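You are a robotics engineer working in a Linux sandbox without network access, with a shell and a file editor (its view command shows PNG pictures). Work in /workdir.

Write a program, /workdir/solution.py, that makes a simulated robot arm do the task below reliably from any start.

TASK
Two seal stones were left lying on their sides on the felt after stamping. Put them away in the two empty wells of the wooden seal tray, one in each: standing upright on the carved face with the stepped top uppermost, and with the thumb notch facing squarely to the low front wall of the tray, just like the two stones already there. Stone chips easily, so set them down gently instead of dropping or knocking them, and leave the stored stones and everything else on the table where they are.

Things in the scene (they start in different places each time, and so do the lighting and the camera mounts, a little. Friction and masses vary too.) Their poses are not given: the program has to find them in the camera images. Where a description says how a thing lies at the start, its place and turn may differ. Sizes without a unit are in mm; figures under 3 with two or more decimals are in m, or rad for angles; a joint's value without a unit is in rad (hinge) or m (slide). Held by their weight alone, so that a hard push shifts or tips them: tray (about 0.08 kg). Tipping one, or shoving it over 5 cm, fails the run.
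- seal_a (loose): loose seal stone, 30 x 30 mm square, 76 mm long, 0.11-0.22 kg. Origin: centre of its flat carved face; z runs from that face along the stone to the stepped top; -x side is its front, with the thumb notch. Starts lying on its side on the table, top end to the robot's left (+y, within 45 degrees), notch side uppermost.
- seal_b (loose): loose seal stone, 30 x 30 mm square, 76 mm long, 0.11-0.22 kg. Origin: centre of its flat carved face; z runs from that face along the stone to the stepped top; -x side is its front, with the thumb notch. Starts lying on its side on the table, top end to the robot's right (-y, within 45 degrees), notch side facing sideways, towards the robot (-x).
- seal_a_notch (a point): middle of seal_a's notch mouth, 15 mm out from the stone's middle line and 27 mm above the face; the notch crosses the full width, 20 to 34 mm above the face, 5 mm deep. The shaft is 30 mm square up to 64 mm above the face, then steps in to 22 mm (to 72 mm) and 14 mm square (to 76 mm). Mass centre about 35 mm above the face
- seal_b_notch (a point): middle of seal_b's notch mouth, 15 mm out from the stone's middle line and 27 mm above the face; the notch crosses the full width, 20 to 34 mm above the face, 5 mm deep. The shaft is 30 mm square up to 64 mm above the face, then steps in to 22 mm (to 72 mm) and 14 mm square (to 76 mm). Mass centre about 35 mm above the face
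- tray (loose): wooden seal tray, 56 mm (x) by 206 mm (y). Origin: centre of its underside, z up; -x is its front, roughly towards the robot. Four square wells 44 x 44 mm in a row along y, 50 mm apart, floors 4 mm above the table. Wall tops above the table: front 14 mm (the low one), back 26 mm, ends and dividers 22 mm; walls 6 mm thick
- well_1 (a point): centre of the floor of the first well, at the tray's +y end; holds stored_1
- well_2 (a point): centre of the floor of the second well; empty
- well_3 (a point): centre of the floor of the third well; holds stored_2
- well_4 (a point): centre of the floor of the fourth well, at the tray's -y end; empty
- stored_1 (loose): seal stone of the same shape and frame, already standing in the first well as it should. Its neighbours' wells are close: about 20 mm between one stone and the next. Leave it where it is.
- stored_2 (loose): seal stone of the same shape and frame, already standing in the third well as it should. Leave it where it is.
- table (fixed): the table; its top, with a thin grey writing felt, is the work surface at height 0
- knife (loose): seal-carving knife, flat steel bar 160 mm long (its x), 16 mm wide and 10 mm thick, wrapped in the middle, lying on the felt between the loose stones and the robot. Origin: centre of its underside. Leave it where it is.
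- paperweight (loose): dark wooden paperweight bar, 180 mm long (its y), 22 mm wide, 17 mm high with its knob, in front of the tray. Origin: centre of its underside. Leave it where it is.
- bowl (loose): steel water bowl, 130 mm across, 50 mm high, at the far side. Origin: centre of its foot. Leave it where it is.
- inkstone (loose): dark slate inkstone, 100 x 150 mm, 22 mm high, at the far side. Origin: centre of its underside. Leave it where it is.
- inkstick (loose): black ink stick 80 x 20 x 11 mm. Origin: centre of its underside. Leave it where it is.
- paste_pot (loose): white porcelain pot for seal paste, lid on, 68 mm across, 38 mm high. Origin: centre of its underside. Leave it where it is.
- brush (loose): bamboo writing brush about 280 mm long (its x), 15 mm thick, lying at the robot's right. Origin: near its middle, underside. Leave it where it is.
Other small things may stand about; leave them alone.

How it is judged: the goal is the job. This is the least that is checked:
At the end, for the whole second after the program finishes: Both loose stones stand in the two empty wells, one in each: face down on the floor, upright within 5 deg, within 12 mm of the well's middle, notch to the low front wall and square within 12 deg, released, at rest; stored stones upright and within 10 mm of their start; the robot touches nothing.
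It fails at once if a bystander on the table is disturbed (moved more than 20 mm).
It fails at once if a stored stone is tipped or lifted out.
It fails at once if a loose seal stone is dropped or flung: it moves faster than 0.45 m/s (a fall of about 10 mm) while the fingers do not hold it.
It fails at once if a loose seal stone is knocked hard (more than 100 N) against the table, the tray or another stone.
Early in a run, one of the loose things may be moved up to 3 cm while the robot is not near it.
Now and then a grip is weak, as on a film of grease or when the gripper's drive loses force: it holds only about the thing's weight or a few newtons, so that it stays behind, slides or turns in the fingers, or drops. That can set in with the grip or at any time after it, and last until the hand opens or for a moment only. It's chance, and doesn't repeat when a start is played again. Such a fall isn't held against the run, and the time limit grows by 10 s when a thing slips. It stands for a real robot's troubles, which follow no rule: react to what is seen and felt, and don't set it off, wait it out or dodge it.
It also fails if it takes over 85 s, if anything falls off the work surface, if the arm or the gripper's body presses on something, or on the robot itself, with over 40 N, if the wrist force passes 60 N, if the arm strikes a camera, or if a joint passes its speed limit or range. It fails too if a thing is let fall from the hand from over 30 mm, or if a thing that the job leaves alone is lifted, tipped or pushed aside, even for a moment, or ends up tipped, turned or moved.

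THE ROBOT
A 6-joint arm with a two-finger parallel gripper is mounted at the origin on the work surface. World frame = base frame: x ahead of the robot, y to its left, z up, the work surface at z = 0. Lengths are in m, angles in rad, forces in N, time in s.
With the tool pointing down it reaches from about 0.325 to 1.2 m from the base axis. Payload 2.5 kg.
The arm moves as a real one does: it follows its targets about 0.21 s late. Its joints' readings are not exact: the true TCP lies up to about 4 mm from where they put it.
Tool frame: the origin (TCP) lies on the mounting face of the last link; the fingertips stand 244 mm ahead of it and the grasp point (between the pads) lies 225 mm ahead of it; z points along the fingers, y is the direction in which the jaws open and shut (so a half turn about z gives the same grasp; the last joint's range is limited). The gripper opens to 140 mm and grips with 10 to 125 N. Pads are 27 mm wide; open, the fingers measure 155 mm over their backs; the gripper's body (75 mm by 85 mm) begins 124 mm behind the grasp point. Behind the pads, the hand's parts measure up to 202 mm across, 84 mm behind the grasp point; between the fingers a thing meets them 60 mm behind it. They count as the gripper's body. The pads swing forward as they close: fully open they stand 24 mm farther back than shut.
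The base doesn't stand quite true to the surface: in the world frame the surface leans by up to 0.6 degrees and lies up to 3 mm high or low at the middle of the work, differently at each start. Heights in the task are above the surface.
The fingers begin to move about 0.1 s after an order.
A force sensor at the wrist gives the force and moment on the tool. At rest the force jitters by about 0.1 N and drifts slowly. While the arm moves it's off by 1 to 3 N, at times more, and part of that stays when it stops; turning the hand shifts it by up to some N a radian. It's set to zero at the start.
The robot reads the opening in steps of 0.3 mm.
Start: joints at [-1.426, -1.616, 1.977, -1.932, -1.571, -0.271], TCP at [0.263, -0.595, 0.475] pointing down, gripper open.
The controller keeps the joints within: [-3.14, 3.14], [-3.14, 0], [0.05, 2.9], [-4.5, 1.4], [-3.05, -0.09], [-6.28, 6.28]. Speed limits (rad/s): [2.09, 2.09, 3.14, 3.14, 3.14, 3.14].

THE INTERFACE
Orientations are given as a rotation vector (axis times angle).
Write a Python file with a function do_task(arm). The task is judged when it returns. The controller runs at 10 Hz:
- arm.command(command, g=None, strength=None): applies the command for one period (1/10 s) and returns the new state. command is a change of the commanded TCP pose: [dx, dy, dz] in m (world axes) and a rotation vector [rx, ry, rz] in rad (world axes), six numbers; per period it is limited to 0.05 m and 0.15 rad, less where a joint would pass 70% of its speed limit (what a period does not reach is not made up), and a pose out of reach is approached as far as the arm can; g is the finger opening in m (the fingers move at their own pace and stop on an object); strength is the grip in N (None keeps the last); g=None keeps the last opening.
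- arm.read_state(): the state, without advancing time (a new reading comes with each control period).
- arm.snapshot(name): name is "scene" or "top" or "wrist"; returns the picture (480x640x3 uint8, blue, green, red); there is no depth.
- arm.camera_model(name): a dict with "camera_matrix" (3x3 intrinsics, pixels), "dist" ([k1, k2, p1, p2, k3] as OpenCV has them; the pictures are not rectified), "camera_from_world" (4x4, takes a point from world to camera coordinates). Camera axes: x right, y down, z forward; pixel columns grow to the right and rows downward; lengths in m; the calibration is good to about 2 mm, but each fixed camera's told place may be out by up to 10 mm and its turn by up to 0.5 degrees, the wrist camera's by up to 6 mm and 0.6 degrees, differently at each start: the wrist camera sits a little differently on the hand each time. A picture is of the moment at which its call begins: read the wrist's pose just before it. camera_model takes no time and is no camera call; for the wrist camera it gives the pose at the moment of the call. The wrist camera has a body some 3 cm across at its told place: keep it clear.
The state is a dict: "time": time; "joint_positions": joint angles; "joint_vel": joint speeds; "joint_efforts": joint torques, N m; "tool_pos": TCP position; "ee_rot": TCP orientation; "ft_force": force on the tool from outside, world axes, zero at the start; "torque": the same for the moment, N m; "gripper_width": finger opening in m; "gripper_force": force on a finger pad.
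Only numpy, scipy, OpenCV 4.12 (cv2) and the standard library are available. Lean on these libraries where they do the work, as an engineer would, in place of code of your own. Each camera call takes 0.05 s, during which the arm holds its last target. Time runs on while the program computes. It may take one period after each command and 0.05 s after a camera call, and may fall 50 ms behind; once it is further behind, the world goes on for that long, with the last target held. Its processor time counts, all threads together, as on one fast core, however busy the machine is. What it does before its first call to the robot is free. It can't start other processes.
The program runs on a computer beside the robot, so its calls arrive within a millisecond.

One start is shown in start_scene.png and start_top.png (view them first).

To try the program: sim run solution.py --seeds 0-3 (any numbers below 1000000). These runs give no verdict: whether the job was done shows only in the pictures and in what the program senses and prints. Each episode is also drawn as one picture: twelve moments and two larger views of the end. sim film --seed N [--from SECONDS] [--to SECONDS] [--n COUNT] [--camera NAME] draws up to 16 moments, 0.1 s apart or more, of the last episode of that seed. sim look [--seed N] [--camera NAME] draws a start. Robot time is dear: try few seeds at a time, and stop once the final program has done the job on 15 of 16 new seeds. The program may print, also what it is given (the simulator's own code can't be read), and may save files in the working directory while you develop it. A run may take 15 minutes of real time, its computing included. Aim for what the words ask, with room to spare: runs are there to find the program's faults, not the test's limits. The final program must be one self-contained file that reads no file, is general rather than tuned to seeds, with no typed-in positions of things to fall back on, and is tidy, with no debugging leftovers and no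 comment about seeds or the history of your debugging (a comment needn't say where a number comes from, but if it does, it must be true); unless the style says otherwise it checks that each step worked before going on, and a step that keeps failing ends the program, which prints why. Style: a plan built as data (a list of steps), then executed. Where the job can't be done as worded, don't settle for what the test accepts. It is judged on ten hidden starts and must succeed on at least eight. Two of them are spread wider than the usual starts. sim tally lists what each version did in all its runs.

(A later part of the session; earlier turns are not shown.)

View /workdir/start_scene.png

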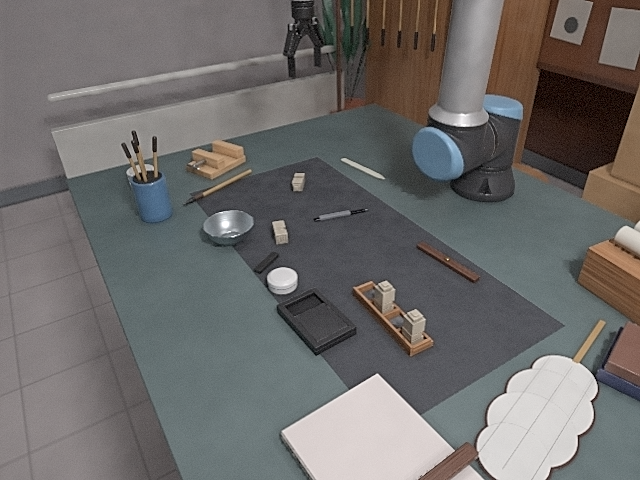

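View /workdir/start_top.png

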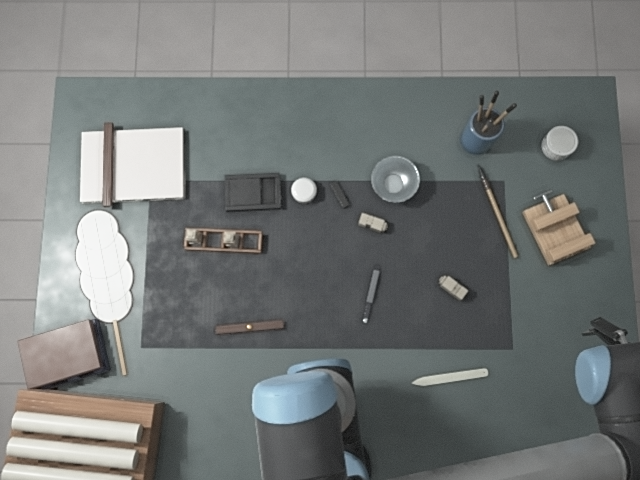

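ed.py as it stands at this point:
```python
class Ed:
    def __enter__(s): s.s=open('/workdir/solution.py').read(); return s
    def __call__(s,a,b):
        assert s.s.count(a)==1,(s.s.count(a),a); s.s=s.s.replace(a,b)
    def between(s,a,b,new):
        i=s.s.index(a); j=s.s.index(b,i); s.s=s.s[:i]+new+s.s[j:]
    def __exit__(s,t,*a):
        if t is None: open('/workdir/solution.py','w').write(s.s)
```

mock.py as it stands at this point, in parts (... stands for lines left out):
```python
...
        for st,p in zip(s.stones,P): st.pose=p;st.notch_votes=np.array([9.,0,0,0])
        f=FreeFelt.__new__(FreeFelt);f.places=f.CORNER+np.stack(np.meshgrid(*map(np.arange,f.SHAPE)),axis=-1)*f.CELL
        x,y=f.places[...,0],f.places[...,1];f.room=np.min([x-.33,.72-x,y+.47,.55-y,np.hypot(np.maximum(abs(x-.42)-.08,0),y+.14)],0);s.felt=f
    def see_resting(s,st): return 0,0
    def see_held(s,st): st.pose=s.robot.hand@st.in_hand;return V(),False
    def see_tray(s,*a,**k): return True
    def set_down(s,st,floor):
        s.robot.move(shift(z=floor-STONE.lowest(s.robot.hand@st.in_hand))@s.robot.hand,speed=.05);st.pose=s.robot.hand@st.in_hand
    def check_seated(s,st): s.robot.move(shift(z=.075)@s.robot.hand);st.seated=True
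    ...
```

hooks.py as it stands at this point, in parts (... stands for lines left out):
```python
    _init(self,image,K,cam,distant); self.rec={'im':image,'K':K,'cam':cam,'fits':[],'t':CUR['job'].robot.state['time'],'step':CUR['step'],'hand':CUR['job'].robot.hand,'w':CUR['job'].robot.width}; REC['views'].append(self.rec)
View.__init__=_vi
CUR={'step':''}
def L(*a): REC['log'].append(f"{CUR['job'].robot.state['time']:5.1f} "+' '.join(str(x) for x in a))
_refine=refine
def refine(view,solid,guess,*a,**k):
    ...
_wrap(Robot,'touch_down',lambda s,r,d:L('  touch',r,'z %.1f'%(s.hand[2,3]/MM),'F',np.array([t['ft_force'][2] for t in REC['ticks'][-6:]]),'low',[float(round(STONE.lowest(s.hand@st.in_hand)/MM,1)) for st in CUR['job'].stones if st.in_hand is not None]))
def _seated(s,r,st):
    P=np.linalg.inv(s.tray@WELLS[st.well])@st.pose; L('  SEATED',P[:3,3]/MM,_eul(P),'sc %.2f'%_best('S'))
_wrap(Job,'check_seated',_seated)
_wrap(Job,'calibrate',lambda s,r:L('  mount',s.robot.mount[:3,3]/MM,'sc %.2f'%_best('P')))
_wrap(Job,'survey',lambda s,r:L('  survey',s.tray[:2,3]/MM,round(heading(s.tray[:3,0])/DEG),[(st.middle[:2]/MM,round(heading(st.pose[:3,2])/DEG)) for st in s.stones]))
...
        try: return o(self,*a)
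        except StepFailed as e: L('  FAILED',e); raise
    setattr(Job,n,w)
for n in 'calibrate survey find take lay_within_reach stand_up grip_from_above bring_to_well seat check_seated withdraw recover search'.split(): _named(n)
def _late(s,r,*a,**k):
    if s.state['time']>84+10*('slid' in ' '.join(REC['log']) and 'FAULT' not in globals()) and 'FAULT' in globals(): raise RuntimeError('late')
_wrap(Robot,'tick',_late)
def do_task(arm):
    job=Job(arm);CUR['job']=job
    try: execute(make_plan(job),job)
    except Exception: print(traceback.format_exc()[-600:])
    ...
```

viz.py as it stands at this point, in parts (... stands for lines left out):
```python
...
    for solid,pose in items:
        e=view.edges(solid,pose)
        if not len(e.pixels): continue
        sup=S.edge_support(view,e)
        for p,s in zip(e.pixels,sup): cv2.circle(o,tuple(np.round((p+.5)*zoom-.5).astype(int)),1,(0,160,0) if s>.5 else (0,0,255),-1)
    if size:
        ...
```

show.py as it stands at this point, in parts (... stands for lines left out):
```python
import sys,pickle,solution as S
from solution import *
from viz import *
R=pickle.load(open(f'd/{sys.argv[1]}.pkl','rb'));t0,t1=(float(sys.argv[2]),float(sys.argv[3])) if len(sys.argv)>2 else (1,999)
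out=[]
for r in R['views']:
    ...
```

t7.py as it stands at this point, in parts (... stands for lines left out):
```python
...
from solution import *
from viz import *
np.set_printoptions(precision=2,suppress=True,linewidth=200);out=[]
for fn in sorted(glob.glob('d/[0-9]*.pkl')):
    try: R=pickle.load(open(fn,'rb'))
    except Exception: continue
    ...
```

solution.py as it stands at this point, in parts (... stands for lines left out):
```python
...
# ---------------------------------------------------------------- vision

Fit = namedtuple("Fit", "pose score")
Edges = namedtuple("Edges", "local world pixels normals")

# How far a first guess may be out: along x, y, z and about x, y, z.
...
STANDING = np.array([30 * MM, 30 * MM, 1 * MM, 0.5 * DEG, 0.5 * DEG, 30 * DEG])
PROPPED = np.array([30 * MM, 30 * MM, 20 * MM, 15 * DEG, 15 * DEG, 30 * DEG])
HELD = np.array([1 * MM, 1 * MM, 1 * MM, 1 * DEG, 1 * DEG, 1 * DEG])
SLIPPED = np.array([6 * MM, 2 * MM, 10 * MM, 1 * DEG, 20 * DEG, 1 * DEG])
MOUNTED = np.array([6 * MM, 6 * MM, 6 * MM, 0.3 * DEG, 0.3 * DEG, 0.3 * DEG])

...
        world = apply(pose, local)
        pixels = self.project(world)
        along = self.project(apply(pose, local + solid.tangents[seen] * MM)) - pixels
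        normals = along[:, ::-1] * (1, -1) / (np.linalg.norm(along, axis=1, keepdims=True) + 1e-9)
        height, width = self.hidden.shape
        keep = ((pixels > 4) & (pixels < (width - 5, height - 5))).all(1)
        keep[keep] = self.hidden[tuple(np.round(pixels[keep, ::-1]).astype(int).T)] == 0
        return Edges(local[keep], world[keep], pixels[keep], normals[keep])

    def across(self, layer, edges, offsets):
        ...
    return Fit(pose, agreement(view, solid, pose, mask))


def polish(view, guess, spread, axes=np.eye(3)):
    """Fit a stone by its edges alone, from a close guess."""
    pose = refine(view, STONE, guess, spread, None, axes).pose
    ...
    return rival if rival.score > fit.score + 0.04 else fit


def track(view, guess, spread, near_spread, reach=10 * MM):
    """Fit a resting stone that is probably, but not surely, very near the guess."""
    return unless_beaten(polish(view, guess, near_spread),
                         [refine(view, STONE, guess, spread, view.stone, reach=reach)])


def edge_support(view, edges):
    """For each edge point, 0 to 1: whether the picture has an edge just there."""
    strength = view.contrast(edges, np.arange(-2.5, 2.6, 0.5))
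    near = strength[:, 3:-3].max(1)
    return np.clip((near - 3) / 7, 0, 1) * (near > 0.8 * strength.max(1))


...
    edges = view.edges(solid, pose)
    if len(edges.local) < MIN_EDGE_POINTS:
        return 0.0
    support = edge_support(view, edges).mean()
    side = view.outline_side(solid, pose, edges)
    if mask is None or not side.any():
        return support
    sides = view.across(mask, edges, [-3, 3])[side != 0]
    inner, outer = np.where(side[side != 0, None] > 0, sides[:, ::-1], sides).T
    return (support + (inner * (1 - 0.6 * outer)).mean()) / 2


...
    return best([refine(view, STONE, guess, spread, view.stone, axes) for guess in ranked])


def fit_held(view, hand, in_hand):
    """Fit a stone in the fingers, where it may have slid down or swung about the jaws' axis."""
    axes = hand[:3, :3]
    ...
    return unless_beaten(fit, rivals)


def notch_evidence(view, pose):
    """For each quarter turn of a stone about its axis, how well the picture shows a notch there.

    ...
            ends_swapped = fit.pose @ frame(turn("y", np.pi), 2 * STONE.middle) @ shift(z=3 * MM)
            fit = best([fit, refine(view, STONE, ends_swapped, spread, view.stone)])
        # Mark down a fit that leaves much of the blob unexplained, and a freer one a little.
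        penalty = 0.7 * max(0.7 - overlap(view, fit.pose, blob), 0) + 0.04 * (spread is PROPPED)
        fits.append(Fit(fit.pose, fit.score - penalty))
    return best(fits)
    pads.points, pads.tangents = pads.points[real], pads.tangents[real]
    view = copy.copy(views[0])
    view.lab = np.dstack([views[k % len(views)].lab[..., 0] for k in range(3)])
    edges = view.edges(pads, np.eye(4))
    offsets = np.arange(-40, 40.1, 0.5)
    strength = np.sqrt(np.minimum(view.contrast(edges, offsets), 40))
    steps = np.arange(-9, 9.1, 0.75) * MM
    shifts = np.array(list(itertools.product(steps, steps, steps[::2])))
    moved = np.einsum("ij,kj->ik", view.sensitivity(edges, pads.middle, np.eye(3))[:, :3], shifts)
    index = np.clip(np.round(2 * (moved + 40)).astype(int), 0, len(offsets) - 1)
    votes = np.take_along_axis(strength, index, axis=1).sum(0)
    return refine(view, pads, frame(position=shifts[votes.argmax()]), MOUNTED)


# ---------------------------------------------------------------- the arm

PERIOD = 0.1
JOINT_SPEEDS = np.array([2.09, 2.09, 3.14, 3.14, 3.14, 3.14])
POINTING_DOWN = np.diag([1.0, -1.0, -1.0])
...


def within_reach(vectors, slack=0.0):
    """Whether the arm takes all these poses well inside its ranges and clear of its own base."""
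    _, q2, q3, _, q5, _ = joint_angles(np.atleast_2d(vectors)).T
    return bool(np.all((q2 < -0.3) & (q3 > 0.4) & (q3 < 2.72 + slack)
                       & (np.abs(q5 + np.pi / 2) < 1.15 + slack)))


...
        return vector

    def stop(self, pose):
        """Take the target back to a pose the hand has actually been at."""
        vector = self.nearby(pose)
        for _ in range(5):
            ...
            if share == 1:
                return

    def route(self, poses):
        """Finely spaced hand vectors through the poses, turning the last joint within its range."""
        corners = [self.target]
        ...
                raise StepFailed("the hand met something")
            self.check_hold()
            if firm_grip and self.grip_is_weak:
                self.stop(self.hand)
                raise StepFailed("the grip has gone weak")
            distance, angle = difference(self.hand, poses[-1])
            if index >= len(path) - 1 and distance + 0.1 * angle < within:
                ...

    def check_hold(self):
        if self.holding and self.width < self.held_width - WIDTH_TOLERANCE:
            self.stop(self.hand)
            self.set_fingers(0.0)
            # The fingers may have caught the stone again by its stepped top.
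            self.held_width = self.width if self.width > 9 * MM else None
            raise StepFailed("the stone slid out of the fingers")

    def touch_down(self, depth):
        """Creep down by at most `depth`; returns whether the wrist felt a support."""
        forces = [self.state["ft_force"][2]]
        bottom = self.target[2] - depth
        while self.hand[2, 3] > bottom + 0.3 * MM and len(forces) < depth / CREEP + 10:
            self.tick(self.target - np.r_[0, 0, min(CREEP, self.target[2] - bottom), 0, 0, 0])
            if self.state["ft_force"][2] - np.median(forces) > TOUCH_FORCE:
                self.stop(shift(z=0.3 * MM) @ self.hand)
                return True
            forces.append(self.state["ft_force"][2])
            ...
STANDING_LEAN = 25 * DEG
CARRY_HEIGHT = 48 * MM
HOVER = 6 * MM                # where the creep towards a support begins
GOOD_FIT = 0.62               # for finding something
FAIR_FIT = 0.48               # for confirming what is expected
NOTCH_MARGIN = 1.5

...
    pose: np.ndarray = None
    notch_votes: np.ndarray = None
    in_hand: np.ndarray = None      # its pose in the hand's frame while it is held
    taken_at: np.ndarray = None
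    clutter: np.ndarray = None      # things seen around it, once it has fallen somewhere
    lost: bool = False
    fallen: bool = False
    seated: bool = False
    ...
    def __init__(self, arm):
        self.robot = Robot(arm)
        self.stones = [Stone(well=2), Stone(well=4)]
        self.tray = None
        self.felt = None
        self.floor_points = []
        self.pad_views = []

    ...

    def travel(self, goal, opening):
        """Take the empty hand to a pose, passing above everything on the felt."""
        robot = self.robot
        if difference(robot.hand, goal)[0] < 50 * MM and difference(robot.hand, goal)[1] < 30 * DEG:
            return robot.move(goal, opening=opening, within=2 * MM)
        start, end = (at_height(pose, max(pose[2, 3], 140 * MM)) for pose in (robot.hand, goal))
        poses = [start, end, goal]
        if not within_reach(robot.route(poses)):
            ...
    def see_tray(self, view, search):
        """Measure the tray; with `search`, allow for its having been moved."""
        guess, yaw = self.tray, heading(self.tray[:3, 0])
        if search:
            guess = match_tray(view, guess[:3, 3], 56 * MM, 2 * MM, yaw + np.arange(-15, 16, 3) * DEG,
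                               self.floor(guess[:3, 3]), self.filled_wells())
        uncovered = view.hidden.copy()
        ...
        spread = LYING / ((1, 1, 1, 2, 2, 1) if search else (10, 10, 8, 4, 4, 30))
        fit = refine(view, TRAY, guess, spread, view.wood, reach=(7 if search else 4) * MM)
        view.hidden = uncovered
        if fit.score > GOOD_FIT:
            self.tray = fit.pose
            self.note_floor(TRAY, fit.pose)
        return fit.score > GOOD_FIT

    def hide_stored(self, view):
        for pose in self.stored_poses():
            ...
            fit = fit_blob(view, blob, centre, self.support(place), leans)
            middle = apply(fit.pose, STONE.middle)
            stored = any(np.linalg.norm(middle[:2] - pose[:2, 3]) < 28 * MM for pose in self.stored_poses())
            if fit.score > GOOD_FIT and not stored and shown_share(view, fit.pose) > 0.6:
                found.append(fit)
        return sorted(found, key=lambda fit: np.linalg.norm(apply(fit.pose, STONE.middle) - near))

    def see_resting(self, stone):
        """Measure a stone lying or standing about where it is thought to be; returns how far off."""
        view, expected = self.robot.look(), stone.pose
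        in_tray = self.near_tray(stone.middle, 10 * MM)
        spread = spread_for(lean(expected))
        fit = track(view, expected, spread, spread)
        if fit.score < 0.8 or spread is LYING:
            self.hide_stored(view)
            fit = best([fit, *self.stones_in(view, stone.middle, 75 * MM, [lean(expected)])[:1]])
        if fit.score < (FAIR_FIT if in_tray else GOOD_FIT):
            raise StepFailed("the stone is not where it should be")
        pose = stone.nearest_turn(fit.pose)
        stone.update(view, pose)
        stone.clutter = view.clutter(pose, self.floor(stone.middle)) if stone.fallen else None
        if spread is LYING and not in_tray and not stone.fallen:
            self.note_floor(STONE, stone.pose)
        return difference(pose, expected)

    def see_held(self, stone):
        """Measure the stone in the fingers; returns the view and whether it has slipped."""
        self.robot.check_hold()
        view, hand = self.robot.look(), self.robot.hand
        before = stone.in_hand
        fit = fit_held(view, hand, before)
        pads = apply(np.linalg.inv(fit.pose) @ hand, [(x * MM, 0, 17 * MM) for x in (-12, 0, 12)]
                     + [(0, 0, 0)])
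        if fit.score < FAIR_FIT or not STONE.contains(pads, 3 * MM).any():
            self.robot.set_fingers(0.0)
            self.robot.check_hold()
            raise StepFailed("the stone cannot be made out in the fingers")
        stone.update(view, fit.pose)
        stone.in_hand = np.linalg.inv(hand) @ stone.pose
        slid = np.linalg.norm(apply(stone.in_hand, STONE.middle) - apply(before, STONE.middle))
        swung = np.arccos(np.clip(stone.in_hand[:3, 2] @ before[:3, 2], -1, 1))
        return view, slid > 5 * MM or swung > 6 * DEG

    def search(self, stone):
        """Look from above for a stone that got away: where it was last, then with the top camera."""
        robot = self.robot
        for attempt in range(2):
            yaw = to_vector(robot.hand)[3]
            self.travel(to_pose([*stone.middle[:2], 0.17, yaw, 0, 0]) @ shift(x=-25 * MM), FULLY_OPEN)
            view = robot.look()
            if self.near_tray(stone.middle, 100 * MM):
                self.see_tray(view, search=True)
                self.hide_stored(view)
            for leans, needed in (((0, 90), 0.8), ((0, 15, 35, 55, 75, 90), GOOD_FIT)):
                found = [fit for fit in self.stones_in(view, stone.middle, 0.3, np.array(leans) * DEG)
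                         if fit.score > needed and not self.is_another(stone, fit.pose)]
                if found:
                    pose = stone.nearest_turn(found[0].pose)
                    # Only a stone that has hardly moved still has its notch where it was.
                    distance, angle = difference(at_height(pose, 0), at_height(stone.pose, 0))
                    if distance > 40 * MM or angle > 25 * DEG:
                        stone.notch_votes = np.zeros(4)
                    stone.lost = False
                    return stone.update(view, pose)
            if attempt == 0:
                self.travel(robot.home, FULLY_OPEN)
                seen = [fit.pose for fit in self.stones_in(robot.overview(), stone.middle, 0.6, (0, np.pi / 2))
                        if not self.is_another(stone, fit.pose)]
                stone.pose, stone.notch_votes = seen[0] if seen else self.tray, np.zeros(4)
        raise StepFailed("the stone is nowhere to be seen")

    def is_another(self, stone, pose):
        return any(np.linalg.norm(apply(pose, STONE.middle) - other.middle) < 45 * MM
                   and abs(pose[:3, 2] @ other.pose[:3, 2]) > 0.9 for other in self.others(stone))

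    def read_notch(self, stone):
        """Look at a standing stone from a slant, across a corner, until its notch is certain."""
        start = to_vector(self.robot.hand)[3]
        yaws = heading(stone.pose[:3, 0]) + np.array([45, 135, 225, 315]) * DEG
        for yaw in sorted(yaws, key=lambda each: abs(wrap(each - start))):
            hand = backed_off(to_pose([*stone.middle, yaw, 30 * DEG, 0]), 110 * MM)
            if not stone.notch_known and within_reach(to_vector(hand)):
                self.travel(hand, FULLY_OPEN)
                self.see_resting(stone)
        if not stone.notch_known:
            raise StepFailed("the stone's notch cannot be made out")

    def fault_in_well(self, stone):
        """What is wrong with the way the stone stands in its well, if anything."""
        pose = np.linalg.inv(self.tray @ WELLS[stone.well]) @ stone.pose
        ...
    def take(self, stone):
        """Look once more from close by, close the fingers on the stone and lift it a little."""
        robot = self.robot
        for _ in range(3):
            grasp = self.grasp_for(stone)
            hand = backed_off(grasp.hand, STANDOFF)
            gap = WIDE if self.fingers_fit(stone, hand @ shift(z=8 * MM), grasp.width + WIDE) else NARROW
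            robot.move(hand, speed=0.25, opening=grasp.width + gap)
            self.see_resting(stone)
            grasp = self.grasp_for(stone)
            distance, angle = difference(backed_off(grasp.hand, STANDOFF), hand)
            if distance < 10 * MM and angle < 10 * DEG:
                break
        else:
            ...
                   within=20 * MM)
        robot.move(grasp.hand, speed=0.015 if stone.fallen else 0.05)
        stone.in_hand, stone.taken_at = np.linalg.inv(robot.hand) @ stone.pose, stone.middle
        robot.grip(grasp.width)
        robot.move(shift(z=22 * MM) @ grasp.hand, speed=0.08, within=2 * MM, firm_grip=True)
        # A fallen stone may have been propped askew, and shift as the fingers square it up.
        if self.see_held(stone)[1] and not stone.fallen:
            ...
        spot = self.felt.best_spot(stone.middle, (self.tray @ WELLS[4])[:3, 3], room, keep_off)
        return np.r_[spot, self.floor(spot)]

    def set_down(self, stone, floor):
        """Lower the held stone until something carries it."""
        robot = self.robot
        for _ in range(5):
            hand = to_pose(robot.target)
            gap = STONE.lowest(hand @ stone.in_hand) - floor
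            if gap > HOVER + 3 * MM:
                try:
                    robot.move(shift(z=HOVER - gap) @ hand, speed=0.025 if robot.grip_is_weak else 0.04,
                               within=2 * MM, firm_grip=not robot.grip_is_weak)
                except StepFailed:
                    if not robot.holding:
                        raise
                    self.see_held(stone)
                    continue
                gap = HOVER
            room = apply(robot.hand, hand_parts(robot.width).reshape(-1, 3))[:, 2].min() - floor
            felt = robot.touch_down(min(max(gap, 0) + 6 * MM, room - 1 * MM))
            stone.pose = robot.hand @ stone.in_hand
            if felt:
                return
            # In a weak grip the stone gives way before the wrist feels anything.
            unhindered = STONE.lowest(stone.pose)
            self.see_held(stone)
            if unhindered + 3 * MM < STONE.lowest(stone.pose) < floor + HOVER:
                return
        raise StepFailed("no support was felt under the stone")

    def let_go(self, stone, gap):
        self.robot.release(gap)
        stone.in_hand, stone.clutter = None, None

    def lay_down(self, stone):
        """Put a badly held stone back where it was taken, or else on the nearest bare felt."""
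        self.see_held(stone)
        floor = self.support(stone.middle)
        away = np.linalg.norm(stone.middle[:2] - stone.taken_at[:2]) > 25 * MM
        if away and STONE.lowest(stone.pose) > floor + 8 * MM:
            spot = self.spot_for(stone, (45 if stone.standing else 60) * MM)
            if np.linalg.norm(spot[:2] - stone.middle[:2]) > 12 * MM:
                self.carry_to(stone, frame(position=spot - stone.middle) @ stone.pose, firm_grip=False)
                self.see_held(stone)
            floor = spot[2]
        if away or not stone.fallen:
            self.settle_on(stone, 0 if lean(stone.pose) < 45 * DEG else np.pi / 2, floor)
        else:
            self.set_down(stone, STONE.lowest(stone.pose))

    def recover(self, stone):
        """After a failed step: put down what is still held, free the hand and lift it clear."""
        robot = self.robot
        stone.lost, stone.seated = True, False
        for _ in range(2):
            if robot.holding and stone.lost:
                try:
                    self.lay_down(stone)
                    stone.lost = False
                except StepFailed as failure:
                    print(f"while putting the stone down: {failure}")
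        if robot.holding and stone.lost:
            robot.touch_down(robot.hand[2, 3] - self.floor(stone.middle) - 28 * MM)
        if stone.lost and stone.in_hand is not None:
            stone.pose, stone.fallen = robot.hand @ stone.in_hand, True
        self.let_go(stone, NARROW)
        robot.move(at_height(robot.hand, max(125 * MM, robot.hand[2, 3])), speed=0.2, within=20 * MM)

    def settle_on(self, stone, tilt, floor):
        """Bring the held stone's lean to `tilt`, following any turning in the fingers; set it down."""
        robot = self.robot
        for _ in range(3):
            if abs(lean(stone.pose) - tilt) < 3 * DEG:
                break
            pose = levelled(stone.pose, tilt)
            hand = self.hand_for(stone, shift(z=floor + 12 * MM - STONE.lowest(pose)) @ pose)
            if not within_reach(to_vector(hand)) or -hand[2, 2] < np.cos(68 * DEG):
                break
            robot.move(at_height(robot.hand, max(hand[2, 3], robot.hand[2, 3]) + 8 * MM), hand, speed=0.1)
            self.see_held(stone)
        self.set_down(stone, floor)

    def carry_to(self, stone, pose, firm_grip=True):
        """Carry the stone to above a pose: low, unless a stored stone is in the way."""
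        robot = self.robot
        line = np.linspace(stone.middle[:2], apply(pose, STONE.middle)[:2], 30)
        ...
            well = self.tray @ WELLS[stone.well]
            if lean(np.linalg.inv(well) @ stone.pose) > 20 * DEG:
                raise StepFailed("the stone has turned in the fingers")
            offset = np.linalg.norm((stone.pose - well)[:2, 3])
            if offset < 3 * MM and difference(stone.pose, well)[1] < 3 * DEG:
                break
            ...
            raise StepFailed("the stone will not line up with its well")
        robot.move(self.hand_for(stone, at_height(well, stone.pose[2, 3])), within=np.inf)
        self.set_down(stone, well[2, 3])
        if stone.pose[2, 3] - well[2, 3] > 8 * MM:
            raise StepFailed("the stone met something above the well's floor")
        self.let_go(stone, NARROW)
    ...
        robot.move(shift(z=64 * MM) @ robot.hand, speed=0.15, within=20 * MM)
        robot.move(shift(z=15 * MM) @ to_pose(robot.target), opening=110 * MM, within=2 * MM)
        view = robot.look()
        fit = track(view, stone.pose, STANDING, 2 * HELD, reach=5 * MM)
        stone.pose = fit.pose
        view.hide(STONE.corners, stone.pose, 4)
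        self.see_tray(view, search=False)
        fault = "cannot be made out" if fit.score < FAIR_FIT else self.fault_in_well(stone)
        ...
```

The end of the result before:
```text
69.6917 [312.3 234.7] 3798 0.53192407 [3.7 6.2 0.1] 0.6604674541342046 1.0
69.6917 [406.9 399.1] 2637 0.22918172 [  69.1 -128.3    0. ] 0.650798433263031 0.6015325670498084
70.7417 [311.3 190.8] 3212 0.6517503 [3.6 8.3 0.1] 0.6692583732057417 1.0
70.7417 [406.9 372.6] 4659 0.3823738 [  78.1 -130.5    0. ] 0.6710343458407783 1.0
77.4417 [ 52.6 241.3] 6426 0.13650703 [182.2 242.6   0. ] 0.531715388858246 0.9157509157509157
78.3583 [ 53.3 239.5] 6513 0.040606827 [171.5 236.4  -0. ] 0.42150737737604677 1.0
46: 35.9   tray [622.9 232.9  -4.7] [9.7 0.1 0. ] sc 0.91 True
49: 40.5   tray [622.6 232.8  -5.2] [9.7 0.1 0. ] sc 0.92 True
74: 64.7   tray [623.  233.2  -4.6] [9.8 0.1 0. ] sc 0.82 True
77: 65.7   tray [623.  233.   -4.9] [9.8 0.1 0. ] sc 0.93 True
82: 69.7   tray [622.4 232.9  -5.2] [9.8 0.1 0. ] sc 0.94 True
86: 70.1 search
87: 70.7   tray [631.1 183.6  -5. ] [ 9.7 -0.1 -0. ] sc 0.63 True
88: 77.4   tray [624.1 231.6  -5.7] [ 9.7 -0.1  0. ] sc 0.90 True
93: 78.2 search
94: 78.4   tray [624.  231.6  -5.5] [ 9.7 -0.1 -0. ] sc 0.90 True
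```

```bash
cd /workdir; python3 - <<'E'
from ed import Ed
with Ed() as rep:
    # edge points count by the length they cover in the picture
    rep('"local world pixels normals")','"local world pixels normals lengths")')
    rep('''        normals = along[:, ::-1] * (1, -1) / (np.linalg.norm(along, axis=1, keepdims=True) + 1e-9)
''','''        lengths = np.linalg.norm(along, axis=1) + 1e-9
        normals = along[:, ::-1] * (1, -1) / lengths[:, None]
''')
    rep("pixels[keep], normals[keep])","pixels[keep], normals[keep], lengths[keep])")
    rep('''    """For each edge point, 0 to 1: whether the picture has an edge just there."""
''','''    """0 to 1: the share of the edges' length that the picture shows."""
    if len(edges.local) < MIN_EDGE_POINTS:
        return 0.0
''')
    rep("    return np.clip((near - 3) / 7, 0, 1) * (near > 0.8 * strength.max(1))","    return np.average(np.clip((near - 3) / 7, 0, 1) * (near > 0.8 * strength.max(1)), weights=edges.lengths)")
    rep("support = edge_support(view, edges).mean()","support = edge_support(view, edges)")
    rep("(inner * (1 - 0.6 * outer)).mean()) / 2","np.average(inner * (1 - 0.6 * outer), weights=edges.lengths[side != 0])) / 2")
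    rep("def polish(",'''def scan(view, solid, guess, shifts):
    """Try every one of the small shifts of a pose against the picture's edges."""
    edges = view.edges(solid, guess)
    if len(edges.local) < MIN_EDGE_POINTS:
        return Fit(guess, 0.0)
    offsets = np.arange(-40, 40.1, 0.5)
    strength = np.sqrt(np.minimum(view.contrast(edges, offsets), 40)) * edges.lengths[:, None]
    moved = np.einsum("ij,kj->ik", view.sensitivity(edges, guess[:3, 3], np.eye(3))[:, :3], shifts)
    index = np.clip(np.round(2 * (moved + 40)).astype(int), 0, len(offsets) - 1)
    votes = np.take_along_axis(strength, index, axis=1).sum(0) / edges.lengths.sum()
    return Fit(frame(position=shifts[votes.argmax()]) @ guess, votes.max())


def polish(''')
    rep.between("    edges = view.edges(pads, np.eye(4))","\n\n# ---------------------------------------------------------------- the arm",'''    steps = np.arange(-9, 9.1, 0.75) * MM
    rough = scan(view, pads, np.eye(4), np.array(list(itertools.product(steps, steps, steps[::2]))))
    return refine(view, pads, rough.pose, MOUNTED)
''')
    rep.between("def track(","def edge_support","")
    rep.between("def fit_held(","def notch_evidence",'''def fit_standing(view, place):
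    """Fit a stone standing, with any heading, within about 10 mm of a place."""
    steps = np.arange(-11, 11.1, 0.75) * MM
    shifts = np.array(list(itertools.product(steps, steps, [0])))
    rough = [scan(view, STONE, frame(turn("z", yaw * DEG), place), shifts) for yaw in range(0, 90, 5)]
    return best([polish(view, fit.pose, 2 * HELD) for fit in sorted(rough, key=lambda fit: fit.score)[-4:]])


def fit_held(view, hand, last, gripped):
    """Fit a stone in the fingers, given where it was in the hand when last seen and when gripped.

    It may have slid down, and swung about the jaws' axis towards hanging upright.
    """
    axes = hand[:3, :3]

    def slips(start, drops, pitches, rolls=(0,)):
        turns = [frame(turn("yx", (pitch * DEG, roll * DEG))) for pitch in pitches for roll in rolls]
        return [shift(z=-drop * MM) @ hand @ swing @ start for drop in drops for swing in turns]

    def by_edges(guesses, tries):
        ranked = sorted(guesses, key=lambda guess: edge_support(view, view.edges(STONE, guess)))
        return [polish(view, guess, 3 * HELD, axes) for guess in ranked[-tries:]]

    def plausible(pose):
        return lean(pose) < lean(hand @ gripped) + 12 * DEG

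    fit = polish(view, hand @ last, HELD, axes)
    rivals = [refine(view, STONE, hand @ last, SLIPPED, view.stone, axes, reach=6 * MM)]
    rivals += by_edges(slips(last, np.arange(-9, 20, 1.5), [0]) + slips(gripped, np.arange(0, 48, 1.5), [0]), 2)
    if fit.score < 0.85 and unless_beaten(fit, rivals).score < 0.9:
        rivals += by_edges(slips(gripped, range(0, 46, 3), (-7, 0, 7), (-4, 0, 4)), 5)
    if fit.score < 0.78 and unless_beaten(fit, rivals).score < 0.9:
        window = view.silhouette(STONE.corners * 3 - STONE.middle * 2, hand @ gripped)
        guesses = filter(plausible, slips(gripped, range(0, 46, 5), range(-90, 91, 10)))
        rivals.append(best_stone_fit(view, guesses, view.stone & window & (1 - view.tinted), SLIPPED, axes, 8))
    return unless_beaten(fit, [fit] + [rival for rival in rivals if plausible(rival.pose)])


''')
    rep("SLIPPED = np.array([6 * MM, 2 * MM, 10 * MM, 1 * DEG, 20 * DEG, 1 * DEG])","SLIPPED = np.array([6 * MM, 3 * MM, 10 * MM, 3 * DEG, 20 * DEG, 1 * DEG])")
    rep("0.04 * (spread is PROPPED)","0.06 * (spread is PROPPED)")
    # arm
    rep('''    """Whether the arm takes all these poses well inside its ranges and clear of its own base."""
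    _, q2, q3, _, q5, _ = joint_angles(np.atleast_2d(vectors)).T
    return bool(np.all((q2 < -0.3) & (q3 > 0.4) & (q3 < 2.72 + slack)
                       & (np.abs(q5 + np.pi / 2) < 1.15 + slack)))''','''    """Whether the arm takes all these poses well inside its ranges, clear of its base and the table."""
    vectors = np.atleast_2d(vectors)
    _, q2, q3, _, q5, _ = joint_angles(vectors).T
    tilt = np.arccos(np.cos(vectors[:, 4]) * np.cos(vectors[:, 5]))
    return bool(np.all((q2 < -0.3) & (q3 > 0.4) & (q3 < 2.72 + slack)
                       & (np.abs(q5 + np.pi / 2) < 1.15 + slack) & (tilt < 62 * DEG + slack)))''')
    rep(" or -hand[2, 2] < np.cos(68 * DEG)","")
    rep('''    def route(self''','''    def brake(self):
        """Come to rest where the lagging hand is heading anyway, but go no lower."""
        vector = (self.nearby(self.hand) + self.target) / 2
        vector[2] = max(vector[2], self.hand[2, 3] + 0.5 * MM)
        self.stop(to_pose(vector))

    def route(self''')
    rep('''                self.stop(self.hand)
                raise StepFailed("the grip has''','''                self.brake()
                raise StepFailed("the grip has''')
    rep('''            self.stop(self.hand)
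            self.set_fingers(0.0)''','''            self.brake()
            self.set_fingers(0.0)''')
    rep('"""Take the target back to a pose the hand has actually been at."""','"""Take the target, which runs ahead of the hand, back to a pose."""')
    rep.between("    def touch_down(","            if self.state[\"ft_force\"][2] - np",'''    def touch_down(self, depth):
        """Creep down by at most `depth`; returns whether the wrist felt a support."""
        forces = [self.state["ft_force"][2]]
        bottom = self.target[2] - depth
        step = CREEP if depth < 20 * MM else 2 * CREEP
        while self.hand[2, 3] > bottom + 0.3 * MM and len(forces) < depth / step + 10:
            self.tick(self.target - np.r_[0, 0, min(step, self.target[2] - bottom), 0, 0, 0])
''')
    # job
    rep("    taken_at: np","    gripped: np.ndarray = None      # the same, as it was when the fingers closed\n    taken_at: np")
    rep("    lost: bool","    unsure: bool = False            # its place in the fingers is in doubt\n    lost: bool")
    rep("        robot.grip(grasp.width)\n","        stone.gripped, stone.unsure = stone.in_hand, False\n        robot.grip(grasp.width)\n")
    rep("        self.tray = None\n","        self.tray = None\n        self.tray_measured = False\n")
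    rep('''        if search:
            guess = match_tray(view, guess[:3, 3], 56 * MM, 2 * MM,''','''        if search:
            guess = match_tray(view, guess[:3, 3], (34 if self.tray_measured else 56) * MM, 2 * MM,''')
    rep("            self.tray = fit.pose\n","            self.tray, self.tray_measured = fit.pose, True\n")
    rep("GOOD_FIT = 0.62               # for finding something\nFAIR_FIT = 0.48               # for confirming what is expected","GOOD_FIT = 0.7                # for finding a stone\nFAIR_FIT = 0.6                # for confirming what is expected")
    rep("        if fit.score > GOOD_FIT:\n            self.tray","        if fit.score > FAIR_FIT:\n            self.tray")
    rep("        return fit.score > GOOD_FIT\n","        return fit.score > FAIR_FIT\n")
    rep("if fit.score > GOOD_FIT and not stored and","if fit.score > FAIR_FIT and not stored and")
    rep.between("    def see_resting","    def is_another",'''    def see_resting(self, stone):
        """Measure a stone lying or standing about where it is thought to be; returns how far off."""
        view, expected = self.robot.look(), stone.pose
        spread = spread_for(lean(expected))
        fit = unless_beaten(polish(view, expected, spread), [refine(view, STONE, expected, spread, view.stone)])
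        if fit.score < 0.8 and stone.standing:
            fit = best([fit, fit_standing(view, (*stone.middle[:2], self.support(stone.middle)))])
        if fit.score < 0.8 or not stone.standing:
            self.hide_stored(view)
            leans = [lean(expected)] if fit.score > 0.8 and spread is LYING else [lean(expected), 0, np.pi / 2]
            fit = best([fit, *self.stones_in(view, stone.middle, 75 * MM, leans)[:1]])
        if fit.score < (FAIR_FIT if self.near_tray(stone.middle, 20 * MM) else GOOD_FIT):
            raise StepFailed("the stone is not where it should be")
        pose = stone.nearest_turn(fit.pose)
        if difference(pose, expected)[1] > 40 * DEG:
            stone.notch_votes = np.zeros(4)
        stone.update(view, pose)
        stone.clutter = view.clutter(pose, self.floor(stone.middle)) if stone.fallen else None
        if spread_for(lean(pose)) is LYING and not stone.fallen:
            self.note_floor(STONE, pose)
        return difference(pose, expected)

    def see_held(self, stone):
        """Measure the stone in the fingers; returns the view and whether it has slipped."""
        robot = self.robot
        robot.check_hold()
        view, hand = robot.look(), robot.hand
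        fit = fit_held(view, hand, stone.in_hand, stone.gripped)
        pads = apply(np.linalg.inv(fit.pose) @ hand, np.array([(-12, 0, 17), (12, 0, 17), (0, 0, 0)]) * MM)
        stone.unsure = fit.score < 0.75 or robot.width < 26 * MM
        if fit.score < FAIR_FIT or not STONE.contains(pads, 6 * MM).any():
            robot.set_fingers(0.0)
            robot.check_hold()
            stone.unsure = True
        else:
            stone.update(view, fit.pose)
            stone.in_hand = np.linalg.inv(hand) @ stone.pose
        stone.pose = hand @ stone.in_hand
        slid = np.linalg.norm(apply(stone.in_hand, STONE.middle) - apply(stone.gripped, STONE.middle))
        swung = np.arccos(np.clip(stone.in_hand[:3, 2] @ stone.gripped[:3, 2], -1, 1))
        return view, slid > 6 * MM or swung > 8 * DEG or fit.score < FAIR_FIT

    def pick_out(self, stone, view):
        """The pose of a stone that got away, if the picture shows it."""
        if self.near_tray(stone.middle, 100 * MM):
            self.see_tray(view, search=True)
            fit = best([fit_standing(view, (self.tray @ pose)[:3, 3])
                        for well, pose in WELLS.items() if well not in self.filled_wells()])
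            if fit.score > GOOD_FIT:
                return fit.pose
            self.hide_stored(view)
        for leans, needed in (((0, 90), 0.8), ((0, 15, 35, 55, 75, 90), FAIR_FIT)):
            for fit in self.stones_in(view, stone.middle, 0.3, np.array(leans) * DEG):
                if fit.score > needed and not self.is_another(stone, fit.pose):
                    return fit.pose
        return None

    def search(self, stone):
        """Look from above for a stone that got away: where it was last, then with the top camera."""
        robot = self.robot
        for height in (0.17, 0.22):
            self.travel(to_pose([*stone.middle[:2], height, robot.target[3], 0, 0]), FULLY_OPEN)
            view = robot.look()
            pose = self.pick_out(stone, view)
            if pose is not None:
                pose = stone.nearest_turn(pose)
                # Only a stone that has hardly moved still has its notch where it was.
                distance, angle = difference(at_height(pose, 0), at_height(stone.pose, 0))
                if distance > 40 * MM or angle > 25 * DEG:
                    stone.notch_votes = np.zeros(4)
                stone.lost = False
                return stone.update(view, pose)
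            if height < 0.2:
                self.travel(robot.home, FULLY_OPEN)
                seen = [fit.pose for fit in self.stones_in(robot.overview(), stone.middle, 0.6, (0, np.pi / 2))
                        if not self.is_another(stone, fit.pose)]
                if seen:
                    stone.pose, stone.notch_votes = seen[0], np.zeros(4)
        raise StepFailed("the stone is nowhere to be seen")

''')
    rep('''        robot = self.robot
        for _ in range(3):
            grasp = self.grasp_for(stone)
''','''        robot, standing = self.robot, stone.standing
        for _ in range(3):
            grasp = self.grasp_for(stone)
''')
    rep('''            self.see_resting(stone)
            grasp = self.grasp_for(stone)
''','''            self.see_resting(stone)
            if stone.standing != standing:
                raise StepFailed("the stone does not rest as it seemed to")
            grasp = self.grasp_for(stone)
''')
    rep.between("    def set_down","    def let_go",'''    def set_down(self, stone, floor):
        """Lower the held stone until something carries it; creep all the way if its grip is in doubt."""
        robot = self.robot
        for _ in range(5):
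            hand = to_pose(robot.target)
            gap = STONE.lowest(hand @ stone.in_hand) - floor
            try:
                if gap > HOVER + 3 * MM and not stone.unsure:
                    robot.move(shift(z=HOVER - gap) @ hand, speed=0.025 if robot.grip_is_weak else 0.04,
                               within=2 * MM, firm_grip=not robot.grip_is_weak)
                    gap = HOVER
                room = apply(robot.hand, hand_parts(robot.width).reshape(-1, 3))[:, 2].min() - floor
                felt = robot.touch_down(min(max(gap, 0) + 6 * MM, room - 1 * MM))
            except StepFailed:
                if not robot.holding:
                    raise
                self.see_held(stone)
                stone.unsure = True
                continue
            stone.pose = robot.hand @ stone.in_hand
            if felt:
                return
            # In a weak grip the stone gives way before the wrist feels anything.
            unhindered = STONE.lowest(stone.pose)
            self.see_held(stone)
            if unhindered + 3 * MM < STONE.lowest(stone.pose) < floor + HOVER or unhindered < floor - 15 * MM:
                return
        raise StepFailed("no support was felt under the stone")

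''')
    rep.between("    def lay_down","    def carry_to",'''    def lay_down(self, stone):
        """Put a badly held stone down: in its well if it is there, or back, or on the nearest bare felt."""
        self.see_held(stone)
        well = self.tray @ WELLS[stone.well]
        if stone.standing and np.linalg.norm(stone.middle[:2] - well[:2, 3]) < 8 * MM:
            self.set_down(stone, well[2, 3])
            if stone.pose[2, 3] < well[2, 3] + 8 * MM or stone.unsure:
                return
        floor = self.floor(stone.middle)
        away = np.linalg.norm(stone.middle[:2] - stone.taken_at[:2]) > 25 * MM
        if self.near_tray(stone.middle, 15 * MM) or away and STONE.lowest(stone.pose) > floor + 8 * MM:
            spot = self.spot_for(stone, (45 if stone.standing else 60) * MM)
            if np.linalg.norm(spot[:2] - stone.middle[:2]) > 12 * MM:
                self.carry_to(stone, frame(position=spot - stone.middle) @ stone.pose, firm_grip=False)
                self.see_held(stone)
            floor = spot[2]
        self.settle_on(stone, 0 if lean(stone.pose) < 45 * DEG else np.pi / 2, floor)

    def recover(self, stone):
        """After a failed step: put down what is still held, free the hand and lift it clear."""
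        robot = self.robot
        stone.lost, stone.seated = True, False
        for _ in range(3):
            if robot.holding and stone.lost:
                try:
                    self.lay_down(stone)
                    stone.lost = False
                except StepFailed as failure:
                    print(f"while putting the stone down: {failure}")
        if stone.in_hand is not None and (stone.lost or stone.unsure):
            stone.pose, stone.lost, stone.fallen = robot.hand @ stone.in_hand, True, True
        self.let_go(stone, NARROW)
        robot.move(at_height(robot.hand, max(125 * MM, robot.hand[2, 3])), speed=0.2, within=20 * MM)

    def settle_on(self, stone, tilt, floor):
        """Bring the held stone's lean to `tilt`, following any turning in the fingers; set it down."""
        robot = self.robot
        for _ in range(3):
            if abs(lean(stone.pose) - tilt) < (12 if stone.unsure else 4) * DEG:
                break
            pose = levelled(stone.pose, tilt)
            height = max(STONE.lowest(stone.pose), floor + 15 * MM)
            hand = self.hand_for(stone, shift(z=height - STONE.lowest(pose)) @ pose)
            if not within_reach(to_vector(hand)):
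                break
            robot.move(at_height(robot.hand, max(hand[2, 3], robot.hand[2, 3]) + 4 * MM), hand, speed=0.1)
            self.see_held(stone)
        self.set_down(stone, floor)

''')
    rep.between("        for _ in range(3):\n            view, _ = self.see_held","            offset = np",'''        for _ in range(3):
            view, slipped = self.see_held(stone)
            view.hide(STONE.corners, stone.pose, 4)
            self.see_tray(view, search=False)
            well = self.tray @ WELLS[stone.well]
            if slipped and stone.unsure:
                raise StepFailed("the stone slipped above its well")
''')
    rep("        if stone.pose[2, 3] - well[2, 3] > 8 * MM:","        if stone.pose[2, 3] - well[2, 3] > 8 * MM and not stone.unsure:")
    rep('''        fit = track(view, stone.pose, STANDING, 2 * HELD, reach=5 * MM)
        stone.pose = fit.pose
''','''        fit = fit_standing(view, (self.tray @ WELLS[stone.well])[:3, 3])
        stone.pose = stone.nearest_turn(fit.pose)
''')
    rep('''        if fault:
            raise''','''        if fault:
            stone.fallen = True
            raise''')
s=open('hooks.py').read()
s=s.replace("def L(*a): REC['log'].append(","def L(*a): _flush(); _L(*a); LOGF.write(REC['log'][-1]+'\\n'); LOGF.flush()\ndef _flush():\n    while CUR.get('n',0)<len(REC['views']): pickle.dump(REC['views'][CUR.get('n',0)],PKF); PKF.flush(); CUR['n']=CUR.get('n',0)+1\ndef _L(*a): REC['log'].append(")
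a=s.index("    job=Job(arm);CUR")
s=s[:a]+'''    global LOGF,PKF
    tag='%d_%d'%(abs(arm.camera_model('top')['camera_from_world'][0,3])*1e6%1e4,_time.time()%1e5);print('tag',tag)
    LOGF=open(f'd/{tag}.txt','w');PKF=open(f'd/{tag}.v','wb');CUR['tf']=open(f'd/{tag}.t','w')
    job=Job(arm);CUR['job']=job
    try: execute(make_plan(job),job)
    except Exception: print(traceback.format_exc()[-900:])
    L('end')
def _tl(s,r,*a,**k):
    t=s.state;CUR['tf'].write('%.2f w%.1f g%.1f F%s z%.1f tz%.1f\\n'%(t['time'],t['gripper_width']*1e3,t['gripper_force'],t['ft_force'],s.hand[2,3]*1e3,s.target[2]*1e3));CUR['tf'].flush()
_wrap(Robot,'tick',_tl)
'''
a=s.index("def _late");b=s.index("def do_task");s=s[:a]+s[b:]
open('hooks.py','w').write(s)
s=open('viz.py').read().replace("sup=S.edge_support(view,e)","st=view.contrast(e,np.arange(-2.5,2.6,.5));nr=st[:,3:-3].max(1);sup=np.clip((nr-3)/7,0,1)*(nr>.8*st.max(1))")
s+='''
import pickle,os
def load(tag):
    if os.path.exists(f'd/{tag}.pkl'): return pickle.load(open(f'd/{tag}.pkl','rb'))
    V=[];f=open(f'd/{tag}.v','rb')
    try:
        while 1: V.append(pickle.load(f))
    except Exception: return {'views':V}
'''
open('viz.py','w').write(s)
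s=open('show.py').read().replace("pickle.load(open(f'd/{sys.argv[1]}.pkl','rb'))","load(sys.argv[1])");open('show.py','w').write(s)
E
cat > t9.py <<'E'
# offline: (a) re-find resting stones with no prior, (b) in-hand fits incl. the bad cases, (c) wells
import sys,glob,time,solution as S
from solution import *
from viz import *
np.set_printoptions(precision=2,suppress=True,linewidth=200)
def mk(r):
    v=View(r['im'],r['K'],r['cam']);hp=hand_parts(r['w']);v.tinted=v.silhouette(hp,r['hand']);v.hide(hp[2:] if r['w']<.035 else hp,r['hand'],2);return v
def job(tag):
    res=[];rng=np.random.default_rng(0);V=load(tag)['views']
    T=[f for r in V for f in r['fits'] if f[0]=='T' and f[2]>.75]
    if not T: return []
    T=T[0][1]
    for r in V[2:]:
        fs=[f for f in r['fits'] if f[0]=='S']
        if not fs or r['cam'][2,3]>1: continue
        f=max(fs,key=lambda f:f[2]);v=mk(r)
        if r['step']=='check_seated' or (tag[:4]=='2932' and 69<r['t']<71):
            w=min((2,4),key=lambda w:np.linalg.norm((T@WELLS[w]-r['hand'])[:2,3]));t=time.process_time();g=fit_standing(v,(T@WELLS[w])[:3,3]);P=np.linalg.inv(T@WELLS[w])@g.pose
            res.append(('well',tag,round(r['t'],1),g.score,P[:2,3]/MM,round((heading(P[:3,0])/DEG+45)%90-45,1),'%.2fs'%(time.process_time()-t), 'empty4 %.2f'%fit_standing(v,(T@WELLS[4])[:3,3]).score if w==2 else ''))
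        elif r['w']>.035:
            g=polish(v,f[1],spread_for(lean(f[1])))
            if g.score<.75: res.append(('lowscore',tag,r['t'],r['step'],g.score));continue
            j=Job.__new__(Job);j.tray=T;j.tray_measured=True;j.stones=[];j.floor_points=[np.r_[0,0,STONE.lowest(g.pose)+rng.normal()*2*MM]];j.see_tray=lambda *a,**k:True
            st=Stone(2,shift(*rng.normal(size=2)*.02)@g.pose);P=j.pick_out(st,v)
            e=(99,99) if P is None else (np.linalg.norm(apply(P,STONE.middle)-apply(g.pose,STONE.middle))/MM,np.arccos(min(1,P[:3,2]@g.pose[:3,2]))/DEG)
            res.append(('find',tag,r['t'],lean(g.pose)/DEG,g.score,*e))
        elif (tag[:4]=='2932' and (18.5<r['t']<27 or 66<r['t']<67)) or (tag[:4]=='7627' and 33<r['t']<36) or (tag[:4]=='4197' and 8<r['t']<9):
            G=np.linalg.inv(top_grasp(np.eye(4))) if tag[:4]!='4197' else np.linalg.inv(r['hand'])@fs[0][3];t=time.process_time();g=fit_held(v,r['hand'],G,G);P=np.linalg.inv(r['hand'])@g.pose
            res.append(('held',tag,round(r['t'],1),round(g.score,2),apply(P,STONE.middle)/MM,P[:2,2]/DEG,'%.2fs'%(time.process_time()-t)))
    return res
from multiprocessing import Pool
tags=[f[2:-4] for f in glob.glob('d/[0-9]*.pkl') if '22460' not in f and '22141' not in f]+[f[2:-2] for f in glob.glob('d/*.v')]*(len(sys.argv)>1)
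R=sum(Pool(4).map(job,tags),[])
for x in R:
    if x[0]!='find' or x[5]>5 or x[6]>4: print(*x)
F=np.array([x[3:] for x in R if x[0]=='find']);print(len(F),np.percentile(F[:,1:],[0,5,50,95,100],axis=0).T)
E
export OPENBLAS_NUM_THREADS=1; python3 t9.py; python3 t2.py | tail -30 | sed 's/.*)\]//' | tr '\n' ' '; python3 mock.py
```

```text
held 2932_23812 19.0 0.6 [-0.05 -1.86 46.41] [1.2 4.7] 0.22s
held 2932_23812 19.9 0.63 [ 1.46 -2.52 43.11] [-0.38  4.07] 0.21s
held 2932_23812 20.1 0.63 [ 1.4  -2.97 42.81] [-0.14 -0.08] 0.21s
held 2932_23812 22.0 0.95 [-0.44 -2.07 47.63] [1.09 5.23] 0.21s
held 2932_23812 23.8 0.44 [ 0.42 -2.81 20.55] [-8.7   1.76] 0.22s
held 2932_23812 24.8 0.43 [-1.99 -2.51 23.7 ] [-10.17   1.59] 0.21s
held 2932_23812 25.5 0.45 [ 1.23 -2.56 15.62] [-9.71  1.24] 0.22s
held 2932_23812 26.4 0.44 [ 3.68 -1.42 11.05] [-9.73  1.09] 0.22s
well 2932_23812 40.5 0.6511864213903606 [-1.47  0.1 ] -1.4 0.12s empty4 0.31
held 2932_23812 66.7 0.75 [-1.14 -1.69 45.63] [6.63 3.21] 0.20s
well 2932_23812 69.7 0.7074138170180861 [-1.97  1.66] 3.9 0.10s 
well 2932_23812 70.7 0.7569907719666285 [-1.96  1.43] 2.1 0.10s 
lowscore 2932_23812 77.4417 search 0.4407516075269188
lowscore 2932_23812 78.3583 search 0.5691586754076943
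well 3649_22667 24.1 0.8063761931149305 [0.35 0.17] 1.6 0.13s empty4 0.36
well 3649_22667 45.5 0.8545332013993343 [0.11 0.23] -1.7 0.10s 
held 4197_23329 8.8 0.93 [26.7  -0.62 30.62] [-43.44   0.65] 0.05s
well 4197_23329 21.1 0.9155433015187464 [ 0.21 -0.5 ] -0.7 0.11s empty4 0.35
well 4197_23329 44.9 0.9327130513732148 [ 0.01 -0.49] -0.6 0.11s 
well 5975_22994 28.4 0.8697109763687789 [-0.6  -0.93] -0.2 0.11s empty4 0.46
well 5975_22994 57.2 0.8684040496387632 [ 0.53 -0.38] 1.2 0.10s 
well 4699_22993 23.7 0.8928152345622623 [ 0.1 -0.5] 0.1 0.11s empty4 0.42
well 4699_22993 50.1 0.8331012563229674 [-0.38  0.11] -1.7 0.10s 
well 1177_22979 21.6 0.8272332895911026 [ 1.3 -0.1] 0.2 0.11s empty4 0.53
well 1177_22979 44.0 0.715867316276602 [ 0.48 -0.36] 0.3 0.15s 
held 7627_23914 33.3 0.66 [ 5.58  0.63 44.13] [ 1.57 -2.11] 0.21s
held 7627_23914 35.3 0.87 [ 3.06 -1.58 55.44] [-0.06  2.83] 0.22s
well 7627_23914 51.6 0.7094865839961149 [ 0.24 -0.28] 0.5 0.10s empty4 0.23
find 7627_23914 72.2833 89.78101682845828 0.8063784201033746 202.97946529895682 90.63580173527343
well 1746_22988 23.3 0.8483497026586871 [-0.43 -0.69] -2.7 0.11s empty4 0.42
well 1746_22988 50.5 0.8267560995102639 [-0.11 -0.16] 1.2 0.10s 
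83 [[  0.8    0.81   0.9    0.98   0.99]
 [  0.02   0.07   0.6    2.66 202.98]
 [  0.     0.03   0.17   1.62  90.64]]
 [0.925 0.957] 0.31  [0.972 0.922] 0.28  [0.924 0.948] 0.31  [0.925 0.939] 0.31  [0.976 0.855] 0.27  [0.983 0.898] 0.29  [0.934 0.944] 0.29  [0.952 0.899] 0.32  [0.984 0.91 ] 0.26  [0.904 0.934] 0.28  [0.938 0.938] 0.32  [0.958 0.918] 0.29  [0.981 0.919] 0.29  [0.923 0.95 ] 0.29  [0.923 0.937] 0.29  [0.965 0.92 ] 0.3  [0.94  0.935] 0.3  [0.939 0.889] 0.28  [0.903 0.945] 0.29  [0.987 0.853] 0.26  [0.963 0.935] 0.31  [0.953 0.958] 0.28  [0.974 0.935] 0.32  [0.954 0.937] 0.29  [0.888 0.961] 0.35  [0.907 0.961] 0.29  [0.901 0.909] 0.29  [0.929 0.945] 0.26  [0.955 0.917] 0.23  [0.917 0.971] 0.29 300 t laid lim speed q3 q6 q5 q4min q4max
[[29.7   0.    0.87  0.44  2.21  1.73  0.57 -3.76 -1.91]
 [34.1   0.    0.89  0.57  2.59  5.07  0.83 -3.12 -1.51]
 [39.61  1.    0.9   0.58  2.7   5.59  0.87 -2.6  -1.27]
 [44.21  2.    0.9   0.59  2.73  6.    0.87 -2.42 -1.18]
 [46.    2.    0.9   0.59  2.74  6.08  0.87 -2.35 -1.16]] 0.21 [299. 218.  16. 244.  93.  33. 164.  89. 213.  72.]
```

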